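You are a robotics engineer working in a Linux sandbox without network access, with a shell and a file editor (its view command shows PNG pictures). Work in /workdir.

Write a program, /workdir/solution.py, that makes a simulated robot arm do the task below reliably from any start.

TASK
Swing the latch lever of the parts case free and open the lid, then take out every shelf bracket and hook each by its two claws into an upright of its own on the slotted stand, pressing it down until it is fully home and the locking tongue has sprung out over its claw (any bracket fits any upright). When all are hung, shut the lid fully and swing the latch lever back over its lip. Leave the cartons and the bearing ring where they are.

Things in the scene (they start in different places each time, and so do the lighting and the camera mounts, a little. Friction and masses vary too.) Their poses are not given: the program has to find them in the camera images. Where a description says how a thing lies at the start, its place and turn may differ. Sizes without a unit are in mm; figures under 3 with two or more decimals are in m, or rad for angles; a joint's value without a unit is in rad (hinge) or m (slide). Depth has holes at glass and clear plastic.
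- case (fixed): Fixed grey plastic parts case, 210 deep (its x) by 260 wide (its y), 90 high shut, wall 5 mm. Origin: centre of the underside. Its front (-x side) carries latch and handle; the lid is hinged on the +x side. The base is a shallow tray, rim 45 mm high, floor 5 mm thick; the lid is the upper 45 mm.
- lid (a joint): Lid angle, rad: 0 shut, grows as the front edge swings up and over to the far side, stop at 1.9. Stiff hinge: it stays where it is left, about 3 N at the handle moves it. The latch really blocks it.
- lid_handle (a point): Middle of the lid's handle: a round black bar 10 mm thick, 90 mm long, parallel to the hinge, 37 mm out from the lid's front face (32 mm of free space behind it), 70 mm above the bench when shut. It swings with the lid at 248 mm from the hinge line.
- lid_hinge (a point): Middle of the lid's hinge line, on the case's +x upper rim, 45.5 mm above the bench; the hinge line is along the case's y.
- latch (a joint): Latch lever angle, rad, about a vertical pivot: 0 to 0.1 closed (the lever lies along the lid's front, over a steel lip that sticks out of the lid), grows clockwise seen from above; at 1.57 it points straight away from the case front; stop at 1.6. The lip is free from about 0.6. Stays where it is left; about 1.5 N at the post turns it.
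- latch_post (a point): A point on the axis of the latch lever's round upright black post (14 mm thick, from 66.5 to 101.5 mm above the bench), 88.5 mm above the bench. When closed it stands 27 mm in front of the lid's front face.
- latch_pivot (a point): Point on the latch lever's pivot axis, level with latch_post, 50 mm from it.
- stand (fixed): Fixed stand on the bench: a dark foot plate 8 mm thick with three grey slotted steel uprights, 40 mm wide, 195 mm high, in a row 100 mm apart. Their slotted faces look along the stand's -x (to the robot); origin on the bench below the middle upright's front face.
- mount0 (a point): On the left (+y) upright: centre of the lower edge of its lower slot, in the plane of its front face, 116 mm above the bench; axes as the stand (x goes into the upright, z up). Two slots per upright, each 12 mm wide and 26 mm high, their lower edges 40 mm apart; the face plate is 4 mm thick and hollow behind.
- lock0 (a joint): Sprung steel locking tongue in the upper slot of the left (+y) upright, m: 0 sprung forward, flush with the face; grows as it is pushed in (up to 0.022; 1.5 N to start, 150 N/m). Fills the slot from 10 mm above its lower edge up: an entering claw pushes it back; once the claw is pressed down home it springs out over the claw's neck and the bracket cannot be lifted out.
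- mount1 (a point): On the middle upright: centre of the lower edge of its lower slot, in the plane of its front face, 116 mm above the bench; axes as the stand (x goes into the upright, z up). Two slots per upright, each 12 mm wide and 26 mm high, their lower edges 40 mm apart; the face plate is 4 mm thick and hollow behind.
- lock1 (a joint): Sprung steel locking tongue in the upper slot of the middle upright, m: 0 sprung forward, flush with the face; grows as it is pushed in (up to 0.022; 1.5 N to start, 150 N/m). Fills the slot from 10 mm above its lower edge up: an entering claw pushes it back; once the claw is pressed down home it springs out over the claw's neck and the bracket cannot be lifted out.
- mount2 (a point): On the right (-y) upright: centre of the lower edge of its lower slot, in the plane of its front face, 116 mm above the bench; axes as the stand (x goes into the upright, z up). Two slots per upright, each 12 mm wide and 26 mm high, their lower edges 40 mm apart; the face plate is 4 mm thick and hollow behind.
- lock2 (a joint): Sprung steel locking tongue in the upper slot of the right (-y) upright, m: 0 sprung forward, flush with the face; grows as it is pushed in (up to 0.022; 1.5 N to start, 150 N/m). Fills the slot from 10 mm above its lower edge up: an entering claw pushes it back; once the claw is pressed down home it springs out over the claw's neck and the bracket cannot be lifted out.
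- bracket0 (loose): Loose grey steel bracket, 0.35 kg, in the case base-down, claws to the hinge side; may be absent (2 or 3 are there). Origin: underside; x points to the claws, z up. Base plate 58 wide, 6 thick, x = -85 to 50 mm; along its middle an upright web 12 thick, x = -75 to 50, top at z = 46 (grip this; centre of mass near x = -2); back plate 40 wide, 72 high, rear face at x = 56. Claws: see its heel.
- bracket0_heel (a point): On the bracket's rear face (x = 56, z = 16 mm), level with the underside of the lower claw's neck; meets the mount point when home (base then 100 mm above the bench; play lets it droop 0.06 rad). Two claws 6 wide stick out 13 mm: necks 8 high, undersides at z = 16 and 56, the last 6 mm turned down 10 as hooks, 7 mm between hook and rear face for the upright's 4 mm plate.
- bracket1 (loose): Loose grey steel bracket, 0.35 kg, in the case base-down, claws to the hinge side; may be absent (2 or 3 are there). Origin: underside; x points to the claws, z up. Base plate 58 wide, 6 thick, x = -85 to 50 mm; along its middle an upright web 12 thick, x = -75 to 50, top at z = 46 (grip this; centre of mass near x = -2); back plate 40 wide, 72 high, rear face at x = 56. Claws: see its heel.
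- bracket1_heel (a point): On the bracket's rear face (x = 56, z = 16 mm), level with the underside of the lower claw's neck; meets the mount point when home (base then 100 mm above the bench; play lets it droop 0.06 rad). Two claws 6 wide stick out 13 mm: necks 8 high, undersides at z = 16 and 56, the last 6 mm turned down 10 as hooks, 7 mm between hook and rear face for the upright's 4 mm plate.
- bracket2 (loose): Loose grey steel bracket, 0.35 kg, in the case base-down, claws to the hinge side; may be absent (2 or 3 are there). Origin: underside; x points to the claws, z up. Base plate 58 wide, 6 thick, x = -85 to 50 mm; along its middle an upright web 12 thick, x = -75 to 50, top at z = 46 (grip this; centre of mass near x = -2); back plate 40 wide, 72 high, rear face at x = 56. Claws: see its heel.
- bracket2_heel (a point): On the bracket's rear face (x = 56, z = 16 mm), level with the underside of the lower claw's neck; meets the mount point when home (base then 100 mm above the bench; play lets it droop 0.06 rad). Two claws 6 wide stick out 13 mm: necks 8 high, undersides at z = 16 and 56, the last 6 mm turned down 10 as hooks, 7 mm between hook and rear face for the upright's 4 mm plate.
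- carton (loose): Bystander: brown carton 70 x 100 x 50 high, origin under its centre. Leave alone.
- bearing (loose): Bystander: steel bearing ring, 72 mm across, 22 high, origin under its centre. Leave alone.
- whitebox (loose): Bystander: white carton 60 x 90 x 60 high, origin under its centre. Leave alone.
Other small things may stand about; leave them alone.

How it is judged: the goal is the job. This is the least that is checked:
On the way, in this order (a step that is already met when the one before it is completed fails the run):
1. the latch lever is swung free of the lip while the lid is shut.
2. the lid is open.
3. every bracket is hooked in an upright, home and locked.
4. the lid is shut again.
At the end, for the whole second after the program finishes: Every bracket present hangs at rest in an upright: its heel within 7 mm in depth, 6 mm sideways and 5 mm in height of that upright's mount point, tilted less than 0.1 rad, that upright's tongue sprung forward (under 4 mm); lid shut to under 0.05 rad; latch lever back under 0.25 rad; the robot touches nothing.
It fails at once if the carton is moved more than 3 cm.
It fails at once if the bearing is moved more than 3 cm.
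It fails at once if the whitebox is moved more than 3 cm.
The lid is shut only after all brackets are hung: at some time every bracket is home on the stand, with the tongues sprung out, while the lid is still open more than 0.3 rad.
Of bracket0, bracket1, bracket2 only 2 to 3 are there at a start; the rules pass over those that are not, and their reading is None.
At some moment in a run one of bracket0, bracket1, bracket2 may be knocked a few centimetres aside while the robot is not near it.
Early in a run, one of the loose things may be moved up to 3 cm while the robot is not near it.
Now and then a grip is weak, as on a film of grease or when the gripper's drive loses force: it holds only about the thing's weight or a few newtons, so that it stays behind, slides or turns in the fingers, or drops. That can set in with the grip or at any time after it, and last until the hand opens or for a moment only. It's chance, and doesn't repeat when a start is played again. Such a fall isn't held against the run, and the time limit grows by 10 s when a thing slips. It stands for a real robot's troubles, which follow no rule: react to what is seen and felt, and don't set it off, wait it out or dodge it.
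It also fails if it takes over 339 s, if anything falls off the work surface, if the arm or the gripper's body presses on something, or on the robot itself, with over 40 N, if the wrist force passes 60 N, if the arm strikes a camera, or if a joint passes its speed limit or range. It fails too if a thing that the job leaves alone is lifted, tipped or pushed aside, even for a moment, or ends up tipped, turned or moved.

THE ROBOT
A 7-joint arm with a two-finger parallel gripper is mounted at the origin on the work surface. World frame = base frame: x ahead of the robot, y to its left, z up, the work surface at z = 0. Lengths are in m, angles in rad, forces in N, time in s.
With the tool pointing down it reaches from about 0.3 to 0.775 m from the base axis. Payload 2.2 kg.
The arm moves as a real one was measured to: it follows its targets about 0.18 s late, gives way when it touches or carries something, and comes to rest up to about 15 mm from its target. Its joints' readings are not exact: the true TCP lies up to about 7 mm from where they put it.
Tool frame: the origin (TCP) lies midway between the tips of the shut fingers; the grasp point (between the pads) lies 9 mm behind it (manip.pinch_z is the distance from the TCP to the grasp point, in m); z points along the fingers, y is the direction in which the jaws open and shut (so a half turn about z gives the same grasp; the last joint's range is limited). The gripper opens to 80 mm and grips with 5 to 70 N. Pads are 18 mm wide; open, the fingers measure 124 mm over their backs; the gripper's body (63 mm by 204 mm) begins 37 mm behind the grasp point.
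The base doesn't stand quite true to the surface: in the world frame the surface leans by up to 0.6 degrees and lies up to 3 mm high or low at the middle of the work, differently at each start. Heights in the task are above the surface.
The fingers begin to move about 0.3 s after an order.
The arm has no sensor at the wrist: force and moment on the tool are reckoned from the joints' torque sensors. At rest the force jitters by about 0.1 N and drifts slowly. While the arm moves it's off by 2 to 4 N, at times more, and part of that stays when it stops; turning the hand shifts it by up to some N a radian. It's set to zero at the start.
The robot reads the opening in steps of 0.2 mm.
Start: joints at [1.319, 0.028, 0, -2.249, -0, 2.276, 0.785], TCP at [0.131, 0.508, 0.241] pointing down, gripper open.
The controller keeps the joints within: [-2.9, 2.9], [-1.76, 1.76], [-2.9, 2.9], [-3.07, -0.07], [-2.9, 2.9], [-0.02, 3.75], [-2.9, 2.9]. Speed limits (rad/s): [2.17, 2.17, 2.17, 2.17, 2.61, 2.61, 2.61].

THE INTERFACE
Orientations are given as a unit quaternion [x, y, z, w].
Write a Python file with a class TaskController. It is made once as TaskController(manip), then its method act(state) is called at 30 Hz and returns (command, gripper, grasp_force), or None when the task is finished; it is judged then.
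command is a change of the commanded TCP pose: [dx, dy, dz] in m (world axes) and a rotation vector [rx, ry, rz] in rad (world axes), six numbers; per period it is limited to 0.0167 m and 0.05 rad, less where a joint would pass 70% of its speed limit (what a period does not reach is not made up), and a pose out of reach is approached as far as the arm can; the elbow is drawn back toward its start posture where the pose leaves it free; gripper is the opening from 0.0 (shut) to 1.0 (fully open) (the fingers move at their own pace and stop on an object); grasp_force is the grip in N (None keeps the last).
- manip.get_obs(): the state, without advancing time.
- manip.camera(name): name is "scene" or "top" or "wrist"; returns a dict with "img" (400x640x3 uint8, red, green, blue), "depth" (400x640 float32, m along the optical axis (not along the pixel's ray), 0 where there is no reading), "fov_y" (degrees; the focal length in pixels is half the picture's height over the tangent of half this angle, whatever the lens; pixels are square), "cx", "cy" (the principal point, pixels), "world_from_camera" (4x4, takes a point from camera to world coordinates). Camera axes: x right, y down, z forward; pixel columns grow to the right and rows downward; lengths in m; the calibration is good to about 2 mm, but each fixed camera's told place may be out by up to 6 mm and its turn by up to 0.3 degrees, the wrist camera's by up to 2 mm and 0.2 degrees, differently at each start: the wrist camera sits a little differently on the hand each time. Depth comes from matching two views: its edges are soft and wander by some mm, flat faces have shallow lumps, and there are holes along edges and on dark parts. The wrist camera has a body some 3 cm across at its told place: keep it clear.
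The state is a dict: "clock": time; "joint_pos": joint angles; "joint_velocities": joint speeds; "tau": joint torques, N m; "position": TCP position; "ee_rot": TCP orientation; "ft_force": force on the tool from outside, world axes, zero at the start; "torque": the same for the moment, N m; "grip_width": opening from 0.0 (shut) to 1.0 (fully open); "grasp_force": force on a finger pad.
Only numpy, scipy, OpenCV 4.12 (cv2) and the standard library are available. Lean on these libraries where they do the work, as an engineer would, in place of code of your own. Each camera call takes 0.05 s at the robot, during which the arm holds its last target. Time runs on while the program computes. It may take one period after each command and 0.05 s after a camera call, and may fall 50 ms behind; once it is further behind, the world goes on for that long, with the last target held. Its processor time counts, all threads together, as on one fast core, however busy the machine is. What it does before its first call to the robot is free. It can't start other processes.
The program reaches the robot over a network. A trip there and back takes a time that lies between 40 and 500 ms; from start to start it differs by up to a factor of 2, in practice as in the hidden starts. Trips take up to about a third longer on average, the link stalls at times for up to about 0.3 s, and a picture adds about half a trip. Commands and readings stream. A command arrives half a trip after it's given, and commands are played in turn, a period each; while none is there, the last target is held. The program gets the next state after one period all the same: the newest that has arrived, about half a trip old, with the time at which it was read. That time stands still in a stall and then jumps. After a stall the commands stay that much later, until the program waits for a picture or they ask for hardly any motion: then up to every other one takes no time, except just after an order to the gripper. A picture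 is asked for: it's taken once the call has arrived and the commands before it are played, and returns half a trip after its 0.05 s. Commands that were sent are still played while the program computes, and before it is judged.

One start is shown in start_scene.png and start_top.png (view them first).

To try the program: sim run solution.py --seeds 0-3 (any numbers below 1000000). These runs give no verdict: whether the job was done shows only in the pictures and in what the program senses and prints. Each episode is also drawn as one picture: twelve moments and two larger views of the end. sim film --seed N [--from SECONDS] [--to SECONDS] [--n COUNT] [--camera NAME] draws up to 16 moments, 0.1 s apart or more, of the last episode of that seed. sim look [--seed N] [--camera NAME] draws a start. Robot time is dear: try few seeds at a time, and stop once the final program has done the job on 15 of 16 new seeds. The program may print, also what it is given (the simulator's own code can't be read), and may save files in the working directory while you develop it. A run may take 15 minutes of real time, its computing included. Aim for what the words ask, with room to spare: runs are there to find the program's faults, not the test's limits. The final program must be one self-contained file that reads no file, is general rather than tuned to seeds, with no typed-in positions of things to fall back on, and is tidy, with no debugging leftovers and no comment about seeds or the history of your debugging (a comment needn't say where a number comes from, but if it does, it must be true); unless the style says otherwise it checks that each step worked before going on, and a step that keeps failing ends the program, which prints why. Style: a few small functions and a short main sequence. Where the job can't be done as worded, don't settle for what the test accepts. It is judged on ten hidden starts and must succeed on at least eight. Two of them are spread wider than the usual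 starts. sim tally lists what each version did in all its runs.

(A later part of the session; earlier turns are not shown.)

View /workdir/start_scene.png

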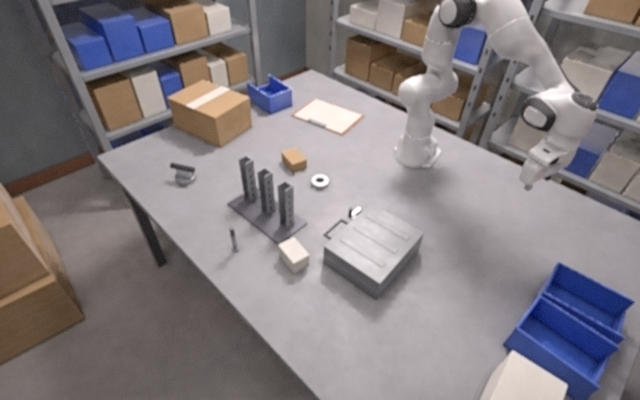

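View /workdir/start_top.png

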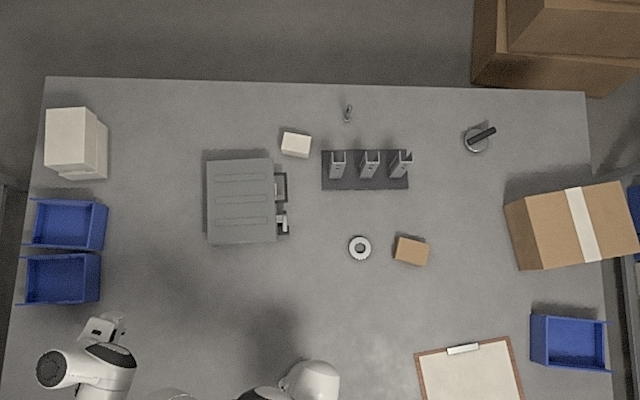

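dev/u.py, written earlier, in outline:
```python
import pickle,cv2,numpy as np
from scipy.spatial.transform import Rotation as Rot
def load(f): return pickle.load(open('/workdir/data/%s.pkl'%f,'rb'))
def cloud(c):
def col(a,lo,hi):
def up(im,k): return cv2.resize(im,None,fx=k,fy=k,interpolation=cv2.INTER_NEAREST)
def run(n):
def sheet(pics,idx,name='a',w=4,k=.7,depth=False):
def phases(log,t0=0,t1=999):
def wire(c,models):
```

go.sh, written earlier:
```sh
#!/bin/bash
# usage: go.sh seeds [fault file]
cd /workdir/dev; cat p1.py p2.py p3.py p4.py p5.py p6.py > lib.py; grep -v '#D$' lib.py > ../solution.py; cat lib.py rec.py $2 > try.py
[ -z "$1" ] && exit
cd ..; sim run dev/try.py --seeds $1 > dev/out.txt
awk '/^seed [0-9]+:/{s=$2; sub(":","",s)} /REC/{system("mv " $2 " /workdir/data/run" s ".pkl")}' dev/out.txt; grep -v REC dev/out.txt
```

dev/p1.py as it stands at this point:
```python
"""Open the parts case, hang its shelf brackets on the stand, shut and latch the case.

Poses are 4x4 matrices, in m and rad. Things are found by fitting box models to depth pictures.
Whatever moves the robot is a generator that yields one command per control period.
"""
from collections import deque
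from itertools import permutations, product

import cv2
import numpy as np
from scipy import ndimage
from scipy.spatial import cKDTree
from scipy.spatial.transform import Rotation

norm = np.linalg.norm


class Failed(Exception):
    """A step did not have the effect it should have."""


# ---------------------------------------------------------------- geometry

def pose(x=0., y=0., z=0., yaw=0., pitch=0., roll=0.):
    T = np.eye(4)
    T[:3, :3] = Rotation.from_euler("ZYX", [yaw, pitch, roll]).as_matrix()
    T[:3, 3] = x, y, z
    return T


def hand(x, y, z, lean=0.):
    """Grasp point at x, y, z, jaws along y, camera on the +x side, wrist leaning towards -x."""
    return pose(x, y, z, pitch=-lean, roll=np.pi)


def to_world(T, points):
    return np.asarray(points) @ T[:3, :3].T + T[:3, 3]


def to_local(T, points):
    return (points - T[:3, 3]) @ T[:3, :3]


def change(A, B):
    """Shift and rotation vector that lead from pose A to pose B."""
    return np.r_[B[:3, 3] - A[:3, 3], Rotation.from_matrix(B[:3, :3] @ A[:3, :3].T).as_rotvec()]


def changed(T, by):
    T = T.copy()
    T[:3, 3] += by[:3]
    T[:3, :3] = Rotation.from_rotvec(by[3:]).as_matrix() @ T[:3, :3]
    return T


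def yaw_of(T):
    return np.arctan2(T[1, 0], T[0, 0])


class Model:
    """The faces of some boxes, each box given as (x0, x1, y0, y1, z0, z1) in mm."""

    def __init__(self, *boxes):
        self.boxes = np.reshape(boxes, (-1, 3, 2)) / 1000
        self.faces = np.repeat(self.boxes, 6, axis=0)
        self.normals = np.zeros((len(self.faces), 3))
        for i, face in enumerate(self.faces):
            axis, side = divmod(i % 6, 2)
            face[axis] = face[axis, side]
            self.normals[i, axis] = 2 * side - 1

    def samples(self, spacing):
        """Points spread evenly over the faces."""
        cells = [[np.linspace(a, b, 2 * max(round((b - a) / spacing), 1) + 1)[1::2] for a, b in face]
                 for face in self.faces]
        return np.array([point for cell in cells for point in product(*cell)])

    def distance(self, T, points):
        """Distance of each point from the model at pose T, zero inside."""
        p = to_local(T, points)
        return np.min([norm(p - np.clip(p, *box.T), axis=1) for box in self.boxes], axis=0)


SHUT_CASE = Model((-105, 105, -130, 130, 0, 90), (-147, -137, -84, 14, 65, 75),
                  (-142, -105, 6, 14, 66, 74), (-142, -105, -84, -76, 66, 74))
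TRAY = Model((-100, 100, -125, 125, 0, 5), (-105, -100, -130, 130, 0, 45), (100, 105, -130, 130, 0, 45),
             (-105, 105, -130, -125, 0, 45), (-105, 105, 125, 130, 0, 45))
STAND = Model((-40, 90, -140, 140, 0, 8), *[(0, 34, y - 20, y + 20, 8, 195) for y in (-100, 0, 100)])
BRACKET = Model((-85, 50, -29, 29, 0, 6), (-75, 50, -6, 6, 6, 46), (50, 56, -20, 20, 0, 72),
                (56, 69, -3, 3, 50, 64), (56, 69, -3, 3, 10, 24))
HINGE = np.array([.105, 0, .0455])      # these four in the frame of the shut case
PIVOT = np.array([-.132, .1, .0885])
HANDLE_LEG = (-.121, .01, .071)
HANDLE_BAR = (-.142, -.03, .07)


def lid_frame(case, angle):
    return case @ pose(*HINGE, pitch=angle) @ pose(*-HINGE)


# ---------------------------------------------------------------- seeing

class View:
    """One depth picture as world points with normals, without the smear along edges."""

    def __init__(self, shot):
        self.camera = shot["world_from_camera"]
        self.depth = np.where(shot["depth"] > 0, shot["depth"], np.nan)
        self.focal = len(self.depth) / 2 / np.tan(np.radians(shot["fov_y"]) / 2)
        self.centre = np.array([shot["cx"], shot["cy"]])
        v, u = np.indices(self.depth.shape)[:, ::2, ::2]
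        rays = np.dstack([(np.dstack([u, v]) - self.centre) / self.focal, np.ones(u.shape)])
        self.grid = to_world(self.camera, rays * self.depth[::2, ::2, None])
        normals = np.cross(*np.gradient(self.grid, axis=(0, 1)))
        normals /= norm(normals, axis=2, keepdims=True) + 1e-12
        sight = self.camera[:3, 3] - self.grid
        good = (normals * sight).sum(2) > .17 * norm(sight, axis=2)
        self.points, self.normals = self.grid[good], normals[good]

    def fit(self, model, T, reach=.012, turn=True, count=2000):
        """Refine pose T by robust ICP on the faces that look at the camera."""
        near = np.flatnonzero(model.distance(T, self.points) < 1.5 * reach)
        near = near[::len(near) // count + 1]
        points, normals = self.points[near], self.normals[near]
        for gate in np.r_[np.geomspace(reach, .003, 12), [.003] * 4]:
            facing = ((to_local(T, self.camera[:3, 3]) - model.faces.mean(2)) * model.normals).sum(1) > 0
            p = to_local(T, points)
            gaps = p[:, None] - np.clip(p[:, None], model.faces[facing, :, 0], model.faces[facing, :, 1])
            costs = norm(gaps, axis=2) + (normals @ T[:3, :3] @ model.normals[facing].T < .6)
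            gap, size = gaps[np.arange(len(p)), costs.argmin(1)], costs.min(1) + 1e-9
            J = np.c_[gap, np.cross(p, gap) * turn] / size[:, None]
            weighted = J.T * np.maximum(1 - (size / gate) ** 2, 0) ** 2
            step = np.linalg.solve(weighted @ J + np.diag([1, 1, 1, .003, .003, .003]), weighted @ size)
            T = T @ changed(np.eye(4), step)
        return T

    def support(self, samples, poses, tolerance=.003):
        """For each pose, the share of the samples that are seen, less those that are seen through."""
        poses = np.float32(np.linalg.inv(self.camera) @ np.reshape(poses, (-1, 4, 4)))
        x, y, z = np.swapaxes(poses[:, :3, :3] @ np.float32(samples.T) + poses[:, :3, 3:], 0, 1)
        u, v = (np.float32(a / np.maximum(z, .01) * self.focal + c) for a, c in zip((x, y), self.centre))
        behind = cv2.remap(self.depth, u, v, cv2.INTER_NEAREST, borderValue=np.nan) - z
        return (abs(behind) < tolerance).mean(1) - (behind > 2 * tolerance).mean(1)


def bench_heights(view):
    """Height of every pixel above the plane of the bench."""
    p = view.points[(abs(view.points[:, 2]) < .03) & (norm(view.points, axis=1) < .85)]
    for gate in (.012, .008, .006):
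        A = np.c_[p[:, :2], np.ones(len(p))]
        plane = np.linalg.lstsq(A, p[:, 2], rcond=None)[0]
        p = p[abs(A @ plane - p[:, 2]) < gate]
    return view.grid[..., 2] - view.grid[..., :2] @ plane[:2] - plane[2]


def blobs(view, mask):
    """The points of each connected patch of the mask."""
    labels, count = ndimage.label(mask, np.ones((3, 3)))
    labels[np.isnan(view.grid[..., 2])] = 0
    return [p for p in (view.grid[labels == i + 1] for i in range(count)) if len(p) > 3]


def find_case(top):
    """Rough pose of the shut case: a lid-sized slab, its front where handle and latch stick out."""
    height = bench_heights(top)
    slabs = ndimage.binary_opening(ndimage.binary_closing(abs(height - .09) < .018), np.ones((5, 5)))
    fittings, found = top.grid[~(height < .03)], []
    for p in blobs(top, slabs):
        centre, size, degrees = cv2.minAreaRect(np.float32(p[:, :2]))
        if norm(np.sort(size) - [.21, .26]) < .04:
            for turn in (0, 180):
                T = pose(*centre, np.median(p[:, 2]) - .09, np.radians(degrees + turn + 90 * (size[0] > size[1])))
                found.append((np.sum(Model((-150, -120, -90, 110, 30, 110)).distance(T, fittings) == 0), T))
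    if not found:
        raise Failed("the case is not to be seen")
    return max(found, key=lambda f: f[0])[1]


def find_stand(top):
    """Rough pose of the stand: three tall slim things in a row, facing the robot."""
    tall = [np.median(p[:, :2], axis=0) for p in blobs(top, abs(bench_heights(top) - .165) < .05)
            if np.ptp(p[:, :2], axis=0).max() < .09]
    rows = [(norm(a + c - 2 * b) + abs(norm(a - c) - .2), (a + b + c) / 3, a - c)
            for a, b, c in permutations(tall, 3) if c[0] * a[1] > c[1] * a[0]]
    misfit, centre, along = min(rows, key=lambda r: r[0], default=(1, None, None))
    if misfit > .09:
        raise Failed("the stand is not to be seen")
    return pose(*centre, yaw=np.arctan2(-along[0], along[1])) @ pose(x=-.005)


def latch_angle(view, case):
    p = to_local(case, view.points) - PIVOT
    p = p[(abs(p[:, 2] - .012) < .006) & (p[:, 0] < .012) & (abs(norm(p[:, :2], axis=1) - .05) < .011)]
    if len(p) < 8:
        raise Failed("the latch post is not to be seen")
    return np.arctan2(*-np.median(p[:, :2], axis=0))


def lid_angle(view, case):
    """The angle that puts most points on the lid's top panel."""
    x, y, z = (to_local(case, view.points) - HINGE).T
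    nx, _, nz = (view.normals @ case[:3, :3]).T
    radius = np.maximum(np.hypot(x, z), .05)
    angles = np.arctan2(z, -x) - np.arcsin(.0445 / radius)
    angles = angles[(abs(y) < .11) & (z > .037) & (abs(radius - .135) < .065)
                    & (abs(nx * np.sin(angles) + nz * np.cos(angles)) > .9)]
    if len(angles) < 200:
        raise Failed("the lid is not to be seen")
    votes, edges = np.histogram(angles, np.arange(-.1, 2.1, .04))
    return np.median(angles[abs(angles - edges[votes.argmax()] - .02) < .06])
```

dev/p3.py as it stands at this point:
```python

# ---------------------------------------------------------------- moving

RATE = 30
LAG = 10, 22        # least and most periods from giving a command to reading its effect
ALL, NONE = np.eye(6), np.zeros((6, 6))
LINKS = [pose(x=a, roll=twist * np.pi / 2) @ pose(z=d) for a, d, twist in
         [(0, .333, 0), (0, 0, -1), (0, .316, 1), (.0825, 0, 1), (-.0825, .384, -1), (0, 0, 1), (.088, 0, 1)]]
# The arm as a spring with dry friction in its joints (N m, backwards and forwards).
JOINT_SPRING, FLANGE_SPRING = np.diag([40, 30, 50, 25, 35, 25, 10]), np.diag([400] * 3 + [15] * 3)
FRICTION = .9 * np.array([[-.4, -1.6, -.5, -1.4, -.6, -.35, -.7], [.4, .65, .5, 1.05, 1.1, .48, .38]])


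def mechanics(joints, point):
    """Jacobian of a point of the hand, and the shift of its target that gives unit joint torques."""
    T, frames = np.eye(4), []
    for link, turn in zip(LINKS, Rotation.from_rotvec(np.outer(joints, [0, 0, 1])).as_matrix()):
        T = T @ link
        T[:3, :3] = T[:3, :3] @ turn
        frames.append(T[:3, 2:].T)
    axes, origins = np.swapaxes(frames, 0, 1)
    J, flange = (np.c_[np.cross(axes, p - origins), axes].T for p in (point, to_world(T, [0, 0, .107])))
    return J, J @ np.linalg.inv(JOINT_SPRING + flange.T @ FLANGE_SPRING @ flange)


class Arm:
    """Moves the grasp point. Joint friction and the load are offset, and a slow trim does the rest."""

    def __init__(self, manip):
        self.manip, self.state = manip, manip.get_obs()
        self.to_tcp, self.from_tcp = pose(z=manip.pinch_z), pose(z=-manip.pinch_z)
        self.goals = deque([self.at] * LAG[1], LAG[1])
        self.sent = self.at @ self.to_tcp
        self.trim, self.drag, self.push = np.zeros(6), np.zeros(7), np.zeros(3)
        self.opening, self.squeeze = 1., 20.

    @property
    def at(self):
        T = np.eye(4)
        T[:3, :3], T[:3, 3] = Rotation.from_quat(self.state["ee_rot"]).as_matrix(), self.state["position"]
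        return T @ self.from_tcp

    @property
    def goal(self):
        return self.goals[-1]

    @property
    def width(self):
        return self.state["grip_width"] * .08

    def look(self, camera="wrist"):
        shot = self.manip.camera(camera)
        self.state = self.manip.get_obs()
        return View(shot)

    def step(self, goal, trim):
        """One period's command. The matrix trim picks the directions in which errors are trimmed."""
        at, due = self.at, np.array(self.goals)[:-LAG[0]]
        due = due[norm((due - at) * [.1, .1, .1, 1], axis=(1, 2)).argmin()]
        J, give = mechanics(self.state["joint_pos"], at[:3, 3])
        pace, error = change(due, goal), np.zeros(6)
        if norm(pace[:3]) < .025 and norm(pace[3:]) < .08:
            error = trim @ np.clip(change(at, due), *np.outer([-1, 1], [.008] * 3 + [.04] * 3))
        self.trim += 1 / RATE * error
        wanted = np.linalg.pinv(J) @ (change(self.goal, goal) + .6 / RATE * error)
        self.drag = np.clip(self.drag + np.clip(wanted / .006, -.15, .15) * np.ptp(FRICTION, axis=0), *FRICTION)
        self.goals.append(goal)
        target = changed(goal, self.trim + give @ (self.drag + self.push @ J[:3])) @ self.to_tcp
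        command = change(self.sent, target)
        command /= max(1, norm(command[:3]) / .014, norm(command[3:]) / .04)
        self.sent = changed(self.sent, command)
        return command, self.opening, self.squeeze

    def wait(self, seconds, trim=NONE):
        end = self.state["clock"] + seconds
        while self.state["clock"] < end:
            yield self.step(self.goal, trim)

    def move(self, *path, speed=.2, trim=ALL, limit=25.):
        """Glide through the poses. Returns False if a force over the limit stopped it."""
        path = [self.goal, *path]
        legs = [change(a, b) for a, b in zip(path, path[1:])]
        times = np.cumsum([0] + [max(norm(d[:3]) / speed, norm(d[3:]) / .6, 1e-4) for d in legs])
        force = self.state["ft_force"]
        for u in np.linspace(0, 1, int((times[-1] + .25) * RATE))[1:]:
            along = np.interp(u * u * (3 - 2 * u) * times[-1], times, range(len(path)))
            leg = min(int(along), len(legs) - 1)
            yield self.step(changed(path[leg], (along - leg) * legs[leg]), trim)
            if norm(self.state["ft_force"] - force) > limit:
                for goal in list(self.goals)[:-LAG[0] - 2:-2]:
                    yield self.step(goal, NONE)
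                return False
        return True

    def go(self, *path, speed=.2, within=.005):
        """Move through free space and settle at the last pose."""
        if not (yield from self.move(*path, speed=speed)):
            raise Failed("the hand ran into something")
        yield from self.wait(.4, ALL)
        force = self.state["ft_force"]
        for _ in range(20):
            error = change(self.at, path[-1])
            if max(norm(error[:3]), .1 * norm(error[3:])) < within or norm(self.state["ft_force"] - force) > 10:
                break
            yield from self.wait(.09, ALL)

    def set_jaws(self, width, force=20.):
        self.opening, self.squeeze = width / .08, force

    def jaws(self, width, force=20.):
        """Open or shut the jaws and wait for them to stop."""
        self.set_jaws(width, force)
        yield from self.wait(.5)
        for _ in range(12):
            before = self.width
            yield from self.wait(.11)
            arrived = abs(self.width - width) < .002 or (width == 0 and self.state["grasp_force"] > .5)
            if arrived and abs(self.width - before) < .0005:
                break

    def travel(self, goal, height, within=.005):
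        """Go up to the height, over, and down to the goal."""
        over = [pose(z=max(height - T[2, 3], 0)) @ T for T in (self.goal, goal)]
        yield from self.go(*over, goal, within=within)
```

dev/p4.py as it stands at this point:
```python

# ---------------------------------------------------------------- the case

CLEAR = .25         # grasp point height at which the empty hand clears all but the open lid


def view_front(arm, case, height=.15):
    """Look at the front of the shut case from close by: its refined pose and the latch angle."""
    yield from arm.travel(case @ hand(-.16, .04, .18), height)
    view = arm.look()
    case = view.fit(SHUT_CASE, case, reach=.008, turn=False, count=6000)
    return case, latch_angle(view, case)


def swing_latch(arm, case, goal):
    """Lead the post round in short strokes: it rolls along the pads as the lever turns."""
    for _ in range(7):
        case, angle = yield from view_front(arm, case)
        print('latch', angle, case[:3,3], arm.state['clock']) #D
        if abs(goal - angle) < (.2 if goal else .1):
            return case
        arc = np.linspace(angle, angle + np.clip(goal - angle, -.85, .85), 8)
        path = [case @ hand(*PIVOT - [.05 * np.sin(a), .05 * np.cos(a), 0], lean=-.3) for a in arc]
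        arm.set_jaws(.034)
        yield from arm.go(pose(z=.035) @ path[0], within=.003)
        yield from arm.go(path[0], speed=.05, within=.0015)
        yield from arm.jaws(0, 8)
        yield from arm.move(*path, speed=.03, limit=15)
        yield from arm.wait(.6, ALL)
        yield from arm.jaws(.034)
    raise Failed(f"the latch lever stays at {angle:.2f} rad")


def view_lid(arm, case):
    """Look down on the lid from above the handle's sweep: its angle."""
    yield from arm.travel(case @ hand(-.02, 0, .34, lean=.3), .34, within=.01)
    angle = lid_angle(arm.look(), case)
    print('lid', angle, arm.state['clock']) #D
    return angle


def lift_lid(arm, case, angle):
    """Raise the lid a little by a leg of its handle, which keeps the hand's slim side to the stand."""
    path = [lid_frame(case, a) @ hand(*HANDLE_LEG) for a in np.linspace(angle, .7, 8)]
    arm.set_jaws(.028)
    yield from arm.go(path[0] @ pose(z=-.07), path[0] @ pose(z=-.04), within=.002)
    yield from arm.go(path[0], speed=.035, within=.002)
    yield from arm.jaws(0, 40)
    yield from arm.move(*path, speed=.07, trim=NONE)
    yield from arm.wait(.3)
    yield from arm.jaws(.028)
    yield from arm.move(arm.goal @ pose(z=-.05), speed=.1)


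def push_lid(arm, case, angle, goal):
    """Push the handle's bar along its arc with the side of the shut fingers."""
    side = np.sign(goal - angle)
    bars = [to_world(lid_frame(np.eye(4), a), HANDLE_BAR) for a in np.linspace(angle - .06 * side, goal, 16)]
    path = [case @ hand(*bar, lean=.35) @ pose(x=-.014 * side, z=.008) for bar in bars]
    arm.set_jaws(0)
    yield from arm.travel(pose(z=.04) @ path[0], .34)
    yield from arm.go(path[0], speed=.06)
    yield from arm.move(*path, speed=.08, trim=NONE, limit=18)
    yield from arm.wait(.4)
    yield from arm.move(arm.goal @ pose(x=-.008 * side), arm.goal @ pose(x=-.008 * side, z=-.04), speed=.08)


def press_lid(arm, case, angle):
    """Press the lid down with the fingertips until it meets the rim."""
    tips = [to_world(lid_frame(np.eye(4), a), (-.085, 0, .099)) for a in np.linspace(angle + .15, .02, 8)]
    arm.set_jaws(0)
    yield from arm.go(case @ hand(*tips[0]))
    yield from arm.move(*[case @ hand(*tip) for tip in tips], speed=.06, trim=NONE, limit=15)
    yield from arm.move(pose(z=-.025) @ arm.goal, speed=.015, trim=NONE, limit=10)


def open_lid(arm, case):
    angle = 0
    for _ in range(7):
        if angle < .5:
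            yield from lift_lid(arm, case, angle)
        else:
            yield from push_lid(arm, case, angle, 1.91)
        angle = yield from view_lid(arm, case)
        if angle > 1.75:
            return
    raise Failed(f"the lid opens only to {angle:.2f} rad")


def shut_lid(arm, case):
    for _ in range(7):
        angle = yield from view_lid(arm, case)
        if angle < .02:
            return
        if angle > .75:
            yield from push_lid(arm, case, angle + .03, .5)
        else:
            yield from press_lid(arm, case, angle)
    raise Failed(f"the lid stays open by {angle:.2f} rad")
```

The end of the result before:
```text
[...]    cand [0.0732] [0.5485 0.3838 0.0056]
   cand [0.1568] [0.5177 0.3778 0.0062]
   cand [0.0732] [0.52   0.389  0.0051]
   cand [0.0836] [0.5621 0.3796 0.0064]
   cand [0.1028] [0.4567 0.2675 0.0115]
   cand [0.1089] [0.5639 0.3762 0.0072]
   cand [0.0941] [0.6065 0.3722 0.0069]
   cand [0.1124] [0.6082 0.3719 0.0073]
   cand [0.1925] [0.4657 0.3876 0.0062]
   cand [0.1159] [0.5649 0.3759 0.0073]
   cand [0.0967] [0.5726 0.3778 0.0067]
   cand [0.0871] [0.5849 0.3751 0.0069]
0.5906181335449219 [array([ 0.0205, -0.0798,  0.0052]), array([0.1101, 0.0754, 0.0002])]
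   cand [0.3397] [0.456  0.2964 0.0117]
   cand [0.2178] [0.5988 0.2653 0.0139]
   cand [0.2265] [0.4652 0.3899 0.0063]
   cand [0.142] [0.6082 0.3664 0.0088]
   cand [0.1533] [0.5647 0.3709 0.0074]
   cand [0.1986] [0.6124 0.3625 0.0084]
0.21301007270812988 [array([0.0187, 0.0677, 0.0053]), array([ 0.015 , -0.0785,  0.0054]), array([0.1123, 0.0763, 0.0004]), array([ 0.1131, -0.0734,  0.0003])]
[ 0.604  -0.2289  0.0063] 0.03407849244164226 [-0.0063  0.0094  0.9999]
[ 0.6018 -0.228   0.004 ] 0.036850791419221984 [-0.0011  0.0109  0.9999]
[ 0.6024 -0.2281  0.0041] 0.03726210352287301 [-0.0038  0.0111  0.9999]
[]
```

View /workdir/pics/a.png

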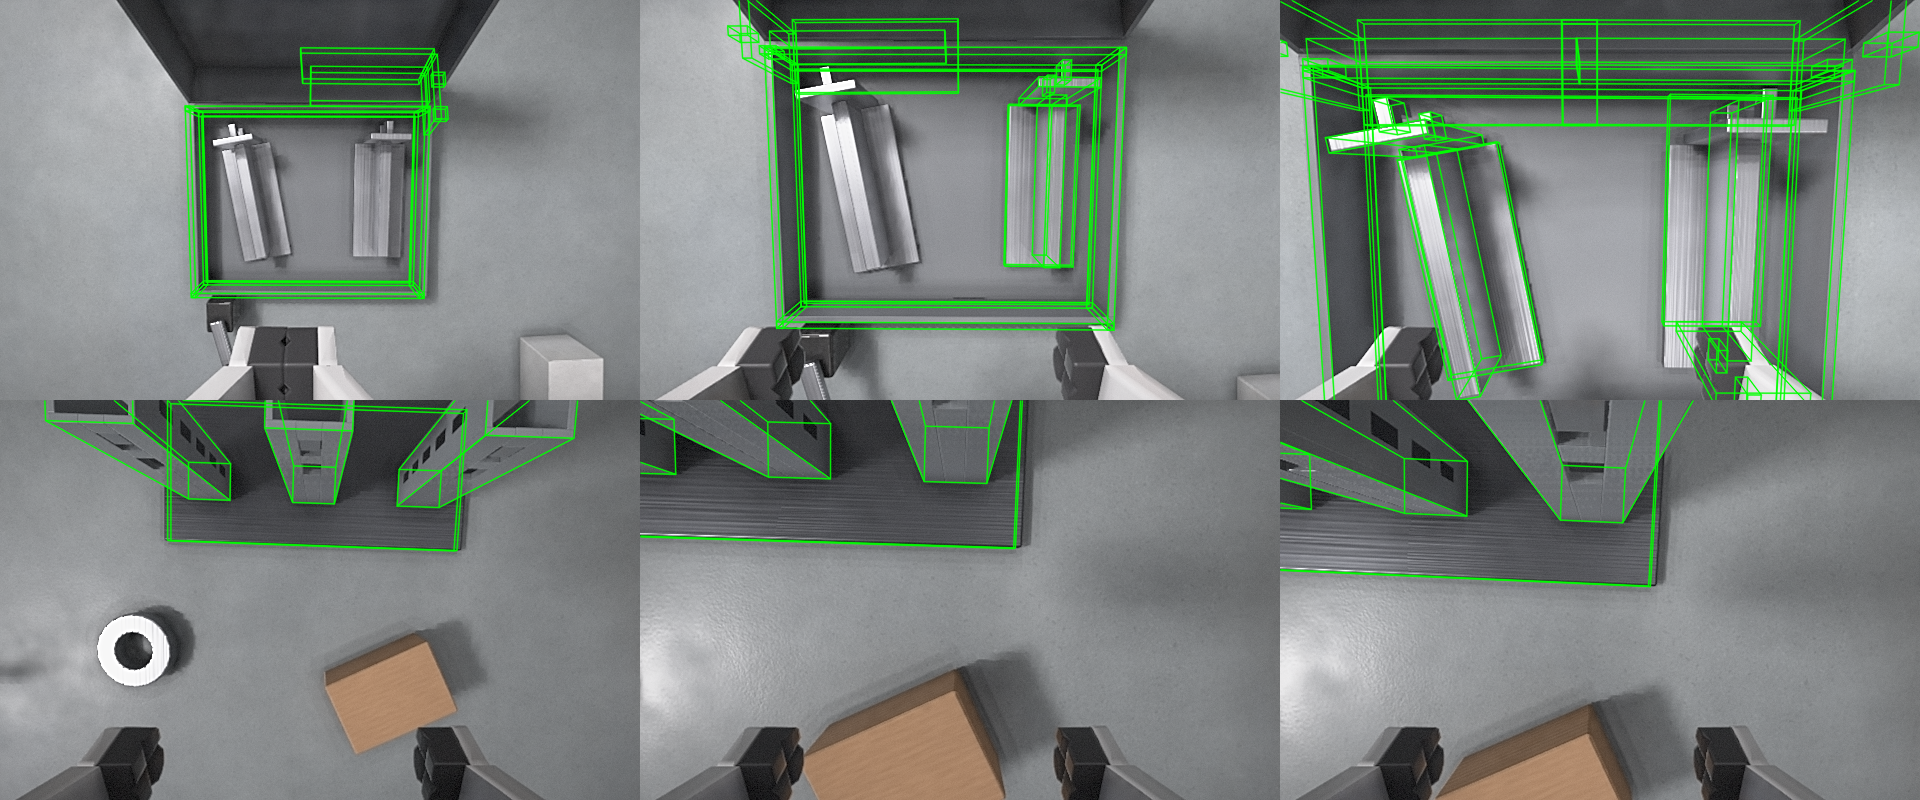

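```bash
cd /workdir/dev; python3 - <<'E'
s=open('p1.py').read()
s=s.replace('''STAND = Model((-40, 90, -140, 140, 0, 8)''','''LID = Model((-105, 105, -130, 130, 45, 90))
STAND = Model((-40, 90, -145, 145, 0, 8)''')
s=s.replace('''def support(self, samples, poses, tolerance=.003):
        """For each pose, the share of the samples that are seen, less those that are seen through."""''','''def support(self, samples, poses, tolerance=.003):
        """For each pose, the share of the samples that are seen, less those that are seen through."""''')
open('p1.py','w').write(s)
E
cat > p2.py <<'E'

BRACKET_SKIN = BRACKET.samples(.006)


def bracket_guesses(view, points):
    """Take each patch of the points for the top or a side of a web; the likeliest poses first."""
    patches = [pose(-.01, 0, .046), pose(-.01, .006, .03, roll=-np.pi / 2), pose(-.01, -.006, .03, roll=np.pi / 2)]
    turns = np.array([pose(yaw=k * np.pi / 12) @ np.linalg.inv(patch) for k in range(24) for patch in patches])
    tree, guesses = cKDTree(points), []
    for i in np.unique(points // .012, axis=0, return_index=True)[1]:
        near = points[tree.query_ball_point(points[i], .018)]
        if len(near) > 10:
            axes = np.linalg.eigh(np.cov(near.T))[1]
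            x, z = axes[:, 2], axes[:, 0] * np.sign(axes[2, 0])
            level = pose(*near.mean(0), yaw=np.arctan2(x[1], x[0]))
            sloped = np.r_[np.c_[x, np.cross(z, x), z, near.mean(0)], level[3:]]
            poses = np.r_[level @ turns, sloped @ turns]
            scores = view.support(BRACKET_SKIN[::7], poses, .005)
            guesses.append((scores.max(), poses[scores.argmax()]))
    return [T for score, T in sorted(guesses, key=lambda g: -g[0]) if score > .1]


def refine_bracket(view, T):
    """Fit, try it slid along its web and end for end, and fit the best of those again."""
    T = view.fit(BRACKET, T, reach=.015, count=700)
    others = [T @ pose(x, yaw=yaw) for x in np.arange(-20, 21) * .004 for yaw in (0, np.pi)]
    T = view.fit(BRACKET, others[view.support(BRACKET_SKIN, others).argmax()], reach=.008)
    return view.support(BRACKET_SKIN, T)[0], T


def find_brackets(view, case, stand):
    """Poses of the brackets in view, whether base down, tilted or on a side."""
    points = view.points[(view.normals[:, 2] > .6) & (abs(to_local(case, view.points)[:, 2] - .09) < .072)]
    for model, T in ((TRAY, case), (LID, lid_frame(case, 1.88)), (STAND, stand)):
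        points = points[model.distance(T, points) > .01]
    guesses, fits, found = bracket_guesses(view, points), [], []
    while guesses and len(fits) < 12:
        tried, (score, T) = guesses[0], refine_bracket(view, guesses[0])
        fits.append((score, T))
        guesses = [G for G in guesses if norm(change(G, tried) * [1, 1, 1, .05, .05, .05]) > .03
                   and (score < .27 or BRACKET.distance(T, to_world(G, [[-.01, 0, .036]]))[0] > .015)]
    print('   fits',np.array([f[0] for f in fits]).round(2)) #D
    for score, T in sorted(fits, key=lambda f: -f[0]):
        if score > .2 and all(norm(T[:3, 3] - B[:3, 3]) > .045 for B in found):
            found.append(T)
    return found

E
./go.sh; python3 -c "
from u import *
from lib import *
import time
p,l,_=run('A');top=View(p[0][1]);case=View(p[1][1]).fit(SHUT_CASE,find_case(top),reach=.025,count=6000);ims=[]
s=View(p[11][1]).fit(STAND,find_stand(top),reach=.025)
for i in (8,9,10,11,12,14):
    v=View(p[i][1]);t=time.time();B=find_brackets(v,case,s);print(time.time()-t,[to_local(case,b[:3,3]) for b in B]);ims.append(wire(p[i][1],[(BRACKET,b) for b in B]))
tile(ims)"
```

```text
   fits [ 0.25  0.24  0.11  0.11  0.24  0.25  0.1  -0.11 -0.08  0.24 -0.11 -0.07]
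0.5721955299377441 [array([ 0.0191, -0.0823,  0.0059]), array([0.0159, 0.0636, 0.0055])]
   fits [0.34 0.   0.33 0.06]
0.23860478401184082 [array([ 0.0205, -0.0797,  0.0052]), array([0.0167, 0.0662, 0.0051])]
   fits [0.29 0.34]
0.16063284873962402 [array([0.0188, 0.0676, 0.0052]), array([ 0.0229, -0.0785,  0.0054])]
   fits []
0.04049205780029297 []
   fits []
0.042191505432128906 []
   fits [ 0.22  0.23  0.23  0.23  0.23 -0.08  0.24  0.22 -0.13  0.24 -0.05  0.23]
0.5459179878234863 [array([ 0.0181, -0.0822,  0.0058]), array([0.0157, 0.0638, 0.0054])]
```

```bash
cd /workdir/dev; python3 - <<'E'
s=open('p3.py').read()
s=s.replace('''        self.opening, self.squeeze = 1., 20.
''','''        self.opening, self.squeeze = 1., 20.
        self.from_camera = inv(manip.camera("wrist")["world_from_camera"]) @ self.at
''')
open('p3.py','w').write(s)
s=open('p1.py').read()
s=s.replace("np.linalg.inv(","inv(").replace("norm = np.linalg.norm\n\n","").replace("from scipy import ndimage","from numpy.linalg import inv, norm\nfrom scipy import ndimage")
open('p1.py','w').write(s)
s=open('p4.py').read()
s=s.replace("if abs(goal - angle) < (.2 if goal else .1):","if abs(goal - angle) < (.35 if goal else .1):")
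s=s.replace("arc = np.linspace(angle, angle + np.clip(goal - angle, -.85, .85), 8)","arc = np.linspace(angle, goal + .15 * np.sign(goal - angle), 12)")
s=s.replace("speed=.05, within=.0015","speed=.05, within=.0025")
open('p4.py','w').write(s)
E
sed -i 's/np.linalg.inv(/inv(/' p2.py p3.py; sed -i 's/1.45/1.4/' p6.py
cat > p5.py <<'E'

# ---------------------------------------------------------------- the brackets

GRIP = hand(-.002, 0, .034, lean=.3)    # on the web, above the centre of mass
WEIGHT = np.array([0, 0, 3.4])
ENTRY = .014                            # height above home at which the claws are centred in the slots
CARRY = .06                             # height above home at which a bracket clears those already hung


def seat(stand, y, gap=0., lift=0.):
    """Pose of a bracket that is by gap in front of, and by lift above, its home on the upright at y."""
    return stand @ pose(-.056 - gap, y, .1 + lift)


def along(T, *axes):
    """Trim matrix for some of the axes of a frame: 0 to 2 are shifts, 3 to 5 are turns."""
    B = np.kron(np.eye(2), T[:3, :3])[:, axes]
    return B @ B.T


def pick(arm, bracket):
    arm.set_jaws(.03)
    yield from arm.go(pose(z=.06) @ bracket @ GRIP)
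    score, bracket = refine_bracket(arm.look(), bracket)
    print('pick', score) #D
    yield from arm.go(pose(z=.03) @ bracket @ GRIP, speed=.08, within=.003)
    yield from arm.go(bracket @ GRIP, speed=.04, within=.002)
    yield from arm.jaws(0, 70)
    arm.push = WEIGHT
    yield from arm.go(pose(z=.03) @ arm.goal, speed=.06)


def sight(arm, stand, grip):
    view = arm.look()
    at = view.camera @ arm.from_camera
    bracket = view.fit(BRACKET, at @ inv(grip))
    stand = view.fit(STAND, stand)
    print('sight', view.support(BRACKET_SKIN, bracket), change(GRIP, inv(bracket) @ at), 'rel', change(pose(-.056,0,.1), inv(stand) @ bracket), stand[:3,3], arm.state['clock']) #D
    return stand, inv(bracket) @ at


def hang(arm, stand, y):
    _, grip = sight(arm, stand, GRIP)
    via = seat(stand, .2, .07, CARRY) @ grip
    yield from arm.go(pose(z=via[2, 3] - arm.goal[2, 3]) @ arm.goal, via, seat(stand, y, .045, CARRY) @ grip, speed=.17)
    stand, grip = sight(arm, stand, grip)
    yield from arm.go(seat(stand, y, .04, ENTRY) @ grip, speed=.06, within=.002)
    stand, grip = sight(arm, stand, grip)
    yield from arm.go(seat(stand, y, .018, ENTRY) @ grip, speed=.025, within=.0012)
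    sight(arm, stand, grip)
    yield from arm.move(seat(stand, y, -.002, ENTRY) @ grip, speed=.02, trim=along(stand, 1, 2, 3))
    arm.push = WEIGHT + 8 * stand[:3, 0]
    yield from arm.wait(.9)
    sight(arm, stand, grip)
    arm.push = WEIGHT + 5 * stand[:3, 0]
    yield from arm.move(seat(stand, y, -.002, 0) @ grip, speed=.02, trim=NONE)
    arm.push = stand[:3, :3] @ [3, 0, -8]
    yield from arm.wait(1)
    sight(arm, stand, grip)
    arm.push = np.zeros(3)
    yield from arm.jaws(.04)
    yield from arm.go(seat(stand, y, .06, .07) @ GRIP @ pose(pitch=.2), speed=.1)
    sight(arm, stand, inv(seat(stand, y)) @ arm.at)


def hang_all(arm, case, stand):
    yield from arm.travel(stand @ hand(-.11, 0, .28, lean=.35), .3)
    stand = arm.look().fit(STAND, stand, reach=.025)
    for y in (-.1, .1, 0):
        arm.set_jaws(.08)
        yield from arm.travel(case @ hand(-.04, 0, .22, lean=.3), CLEAR)
        brackets = find_brackets(arm.look(), case, stand)
        if not brackets: break
        yield from pick(arm, brackets[0])
        yield from hang(arm, stand, y)

E
./go.sh 1;  python3 -c "
from u import *
p,l,_=run(1);phases(l,38,80);sheet(p,range(7,17),depth=True)"
```

View /workdir/pics/a.png

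```text
seed 1: ran (148.55 s, 1.39 s of it while the program computed)
  peaks (forces smoothed over 0.04 s; joint_speed as a share of its limit): {'wrist_N': 11.09, 'joint_speed': 0.64}
  printed:
    latch 0.012636545225425877 [0.5587 0.2071 0.0016] 5.95
    latch 1.445047750178273 [0.559  0.2069 0.0018] 16.275
    lid 0.6650448652665694 29.425
    lid 1.8033079482944874 40.3417
       fits [ 0.32  0.33 -0.09]
    pick 0.14721254355400698
    sight [-0.1002] [-0.0099 -0.002   0.0005 -0.0023  0.0046  0.0089] rel [-0.1411  0.3592 -0.0598  0.0052 -0.0094 -1.5771] [ 0.6556 -0.1768  0.0039] 59.0333
    sight [-0.0915] [-0.0099 -0.0022  0.0004 -0.0007  0.0032 -0.0107] rel [-0.0426 -0.0973  0.0609  0.0003 -0.0092  0.0215] [ 0.653  -0.1766  0.0016] 65.0833
    sight [-0.1054] [-0.0097 -0.002   0.0004  0.0002  0.0051 -0.0019] rel [-0.0399 -0.1003  0.0136  0.0027 -0.0052 -0.0048] [ 0.6531 -0.1754  0.0018] 66.9583
    sight [-0.1629] [-0.0157 -0.0016  0.0005 -0.0028  0.0039 -0.0198] rel [-0.0116 -0.0987  0.0139  0.0089 -0.001   0.0098] [ 0.6532 -0.1755  0.0018] 68.8833
    sight [0.0488] [-0.011  -0.0023  0.0005  0.0007 -0.0007  0.0123] rel [ 0.0042 -0.1005  0.0152 -0.0084  0.0103 -0.0047] [ 0.6554 -0.1758  0.0019] 71.4083
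    sight [0.0601] [-0.0151 -0.0022  0.0005 -0.0019  0.0032 -0.0081] rel [ 0.0055 -0.0952 -0.0231  0.0211  0.0211 -0.0025] [ 0.6532 -0.1749  0.0018] 73.6917
    sight [-0.7099] [-0.069  -0.0036  0.0627  0.0939 -0.1979 -0.0194] rel [ 0.0059 -0.1043  0.0086 -0.0973  0.0039  0.0124] [ 0.653  -0.1766  0.0017] 76.6667
       fits [0.31]
    pick 0.17073170731707316
    sight [-0.1333] [-0.01   -0.0017 -0.0003  0.0028 -0.0028 -0.0273] rel [-0.0249  0.3651 -0.0589  0.0166  0.0069 -1.7061] [ 0.6556 -0.1768  0.0039] 91.95
    sight [-0.0976] [-0.0081 -0.0024  0.0016  0.0006  0.0844 -0.0197] rel [-0.0444  0.0976  0.0569 -0.0109 -0.0861 -0.0058] [ 0.657  -0.1726  0.0048] 97.0417
    sight [-0.0932] [-0.0079 -0.002   0.0016  0.0013  0.0832 -0.0206] rel [-0.0387  0.1003  0.014  -0.001  -0.0002  0.0007] [ 0.6567 -0.1726  0.0048] 98.775
    sight [-0.0976] [-0.008  -0.0025  0.0016 -0.002   0.0825 -0.0016] rel [-0.0177  0.1012  0.0142  0.0047  0.0018 -0.0133] [ 0.6568 -0.1732  0.0046] 100.65
    sight [-0.0357] [-0.0146 -0.0017  0.0016  0.0018  0.0796 -0.0206] rel [ 0.0106  0.1014  0.0158  0.0065  0.0047 -0.0004] [ 0.6581 -0.1736  0.0047] 103.1333
    sight [-0.0087] [-0.0005 -0.0019  0.0016  0.0043  0.0837 -0.0202] rel [-0.0086  0.1007 -0.0215  0.0068  0.026   0.0068] [ 0.6575 -0.173   0.0044] 105.3917
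    sight [-0.7091] [-0.0687  0.0034  0.0592 -0.0757 -0.1914  0.0044] rel [0.0059 0.1026 0.0101 0.0694 0.0031 0.0056] [ 0.6574 -0.1713  0.0051] 108.2583
       fits []
    lid 1.8561674444834417 113.8
    lid 0.5075630944374312 125.3667
    lid 0.010146763393900027 133.5917
    latch 1.4363948510811495 [0.559  0.2071 0.0017] 136.625
    latch -0.0391072863948904 [0.5589 0.207  0.0017] 147.1167
seed 1 drawn, picture: /workdir/pics/film_24_1.png
1 run
  38.1  1.8 open_lid:468 view_lid:420                err [ 4.8 -0.5  2.7] rot 0.013 trim [-3.  1.  0.] F [-0.8  0.1 -2.3] dFmax 4.1 w 0.5
  40.0  3.6 hang_all:551                             err [-3.   0.4 -1. ] rot 0.021 trim [-1.  1.  1.] F [-6.2  1.8 -2.7] dFmax 10.5 w 0.5
  43.6  3.6 hang_all:555                             err [-0.9 -0.4 -0.8] rot 0.006 trim [1. 0. 1.] F [ 1.1  0.6 -2.5] dFmax 10.6 w 80.0
  47.2  1.9 hang_all:558 pick:507                    err [ 0.6  1.6 -1.5] rot 0.003 trim [ 1. -0.  2.] F [ 1.4  0.8 -0.9] dFmax 4.6 w 30.1
  49.1  6.2 hang_all:558 pick:510                    err [-0.2 -1.1  2.1] rot 0.011 trim [0. 0. 2.] F [-6.6 12.  -1.6] dFmax 15.5 w 30.1
  55.3  1.3 hang_all:558 pick:511                    err [-0.5 -0.3  0.6] rot 0.009 trim [ 2. -0.  1.] F [-4.5  9.5 -2. ] dFmax 3.4 w 30.1
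  56.7  0.9 hang_all:558 pick:512                    err [ 0.6 -0.   0.9] rot 0.010 trim [ 2. -0.  1.] F [-8.1 11.2 -0.7] dFmax 3.6 w 11.6
  57.6  1.1 hang_all:558 pick:514                    err [2.9 0.7 0.9] rot 0.006 trim [-1.  0. -0.] F [-5.3  9.2 -5. ] dFmax 6.4 w 11.6
  58.7  6.0 hang_all:559 hang:529                    err [-1.1  1.8 -0.6] rot 0.007 trim [1. 1. 0.] F [-7.3  2.6 -4.9] dFmax 11.1 w 11.6
  64.8  1.8 hang_all:559 hang:531                    err [-0.5  1.4 -1.1] rot 0.008 trim [ 0. -1.  1.] F [-8.2  2.5 -4.4] dFmax 3.9 w 11.6
  66.6  1.9 hang_all:559 hang:533                    err [ 0.1  1.1 -0.1] rot 0.004 trim [ 0. -2. -0.] F [-7.1  0.9 -5.3] dFmax 2.6 w 11.6
  68.6  1.5 hang_all:559 hang:535                    err [-7.1 -1.8  0.4] rot 0.008 trim [ 0. -2. -0.] F [-8.   0.4 -5. ] dFmax 4.0 w 11.6
  70.1  0.9 hang_all:559 hang:537                    err [ 2.4 -0.4  1.3] rot 0.009 trim [ 0. -2. -0.] F [-13.6   1.7  -4.3] dFmax 11.3 w 11.6
  71.1  1.3 hang_all:559 hang:540                    err [ 2.2 -0.1  7.8] rot 0.004 trim [ 0. -2. -0.] F [-12.8   1.   -2.5] dFmax 4.3 w 11.6
  72.4  1.0 hang_all:559 hang:542                    err [ -0.7   3.8 -23.3] rot 0.026 trim [ 0. -2. -0.] F [-7.9  0.7 -5.5] dFmax 6.7 w 11.6
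  73.4  1.5 hang_all:559 hang:545                    err [ 5.7 -1.8 -5.4] rot 0.013 trim [ 0. -2. -0.] F [-8.3  1.  -2.3] dFmax 4.6 w 40.0
  74.9  1.4 hang_all:559 hang:546                    err [ 0.7 -0.7  3.1] rot 0.007 trim [-3. -1.  0.] F [-8.7  0.7 -2.9] dFmax 4.3 w 40.0
  76.3  3.8 hang_all:555                             err [-3.  -0.9 -1.7] rot 0.009 trim [-0. -1.  0.] F [ 1.9  2.6 -1.7] dFmax 10.8 w 80.0
```

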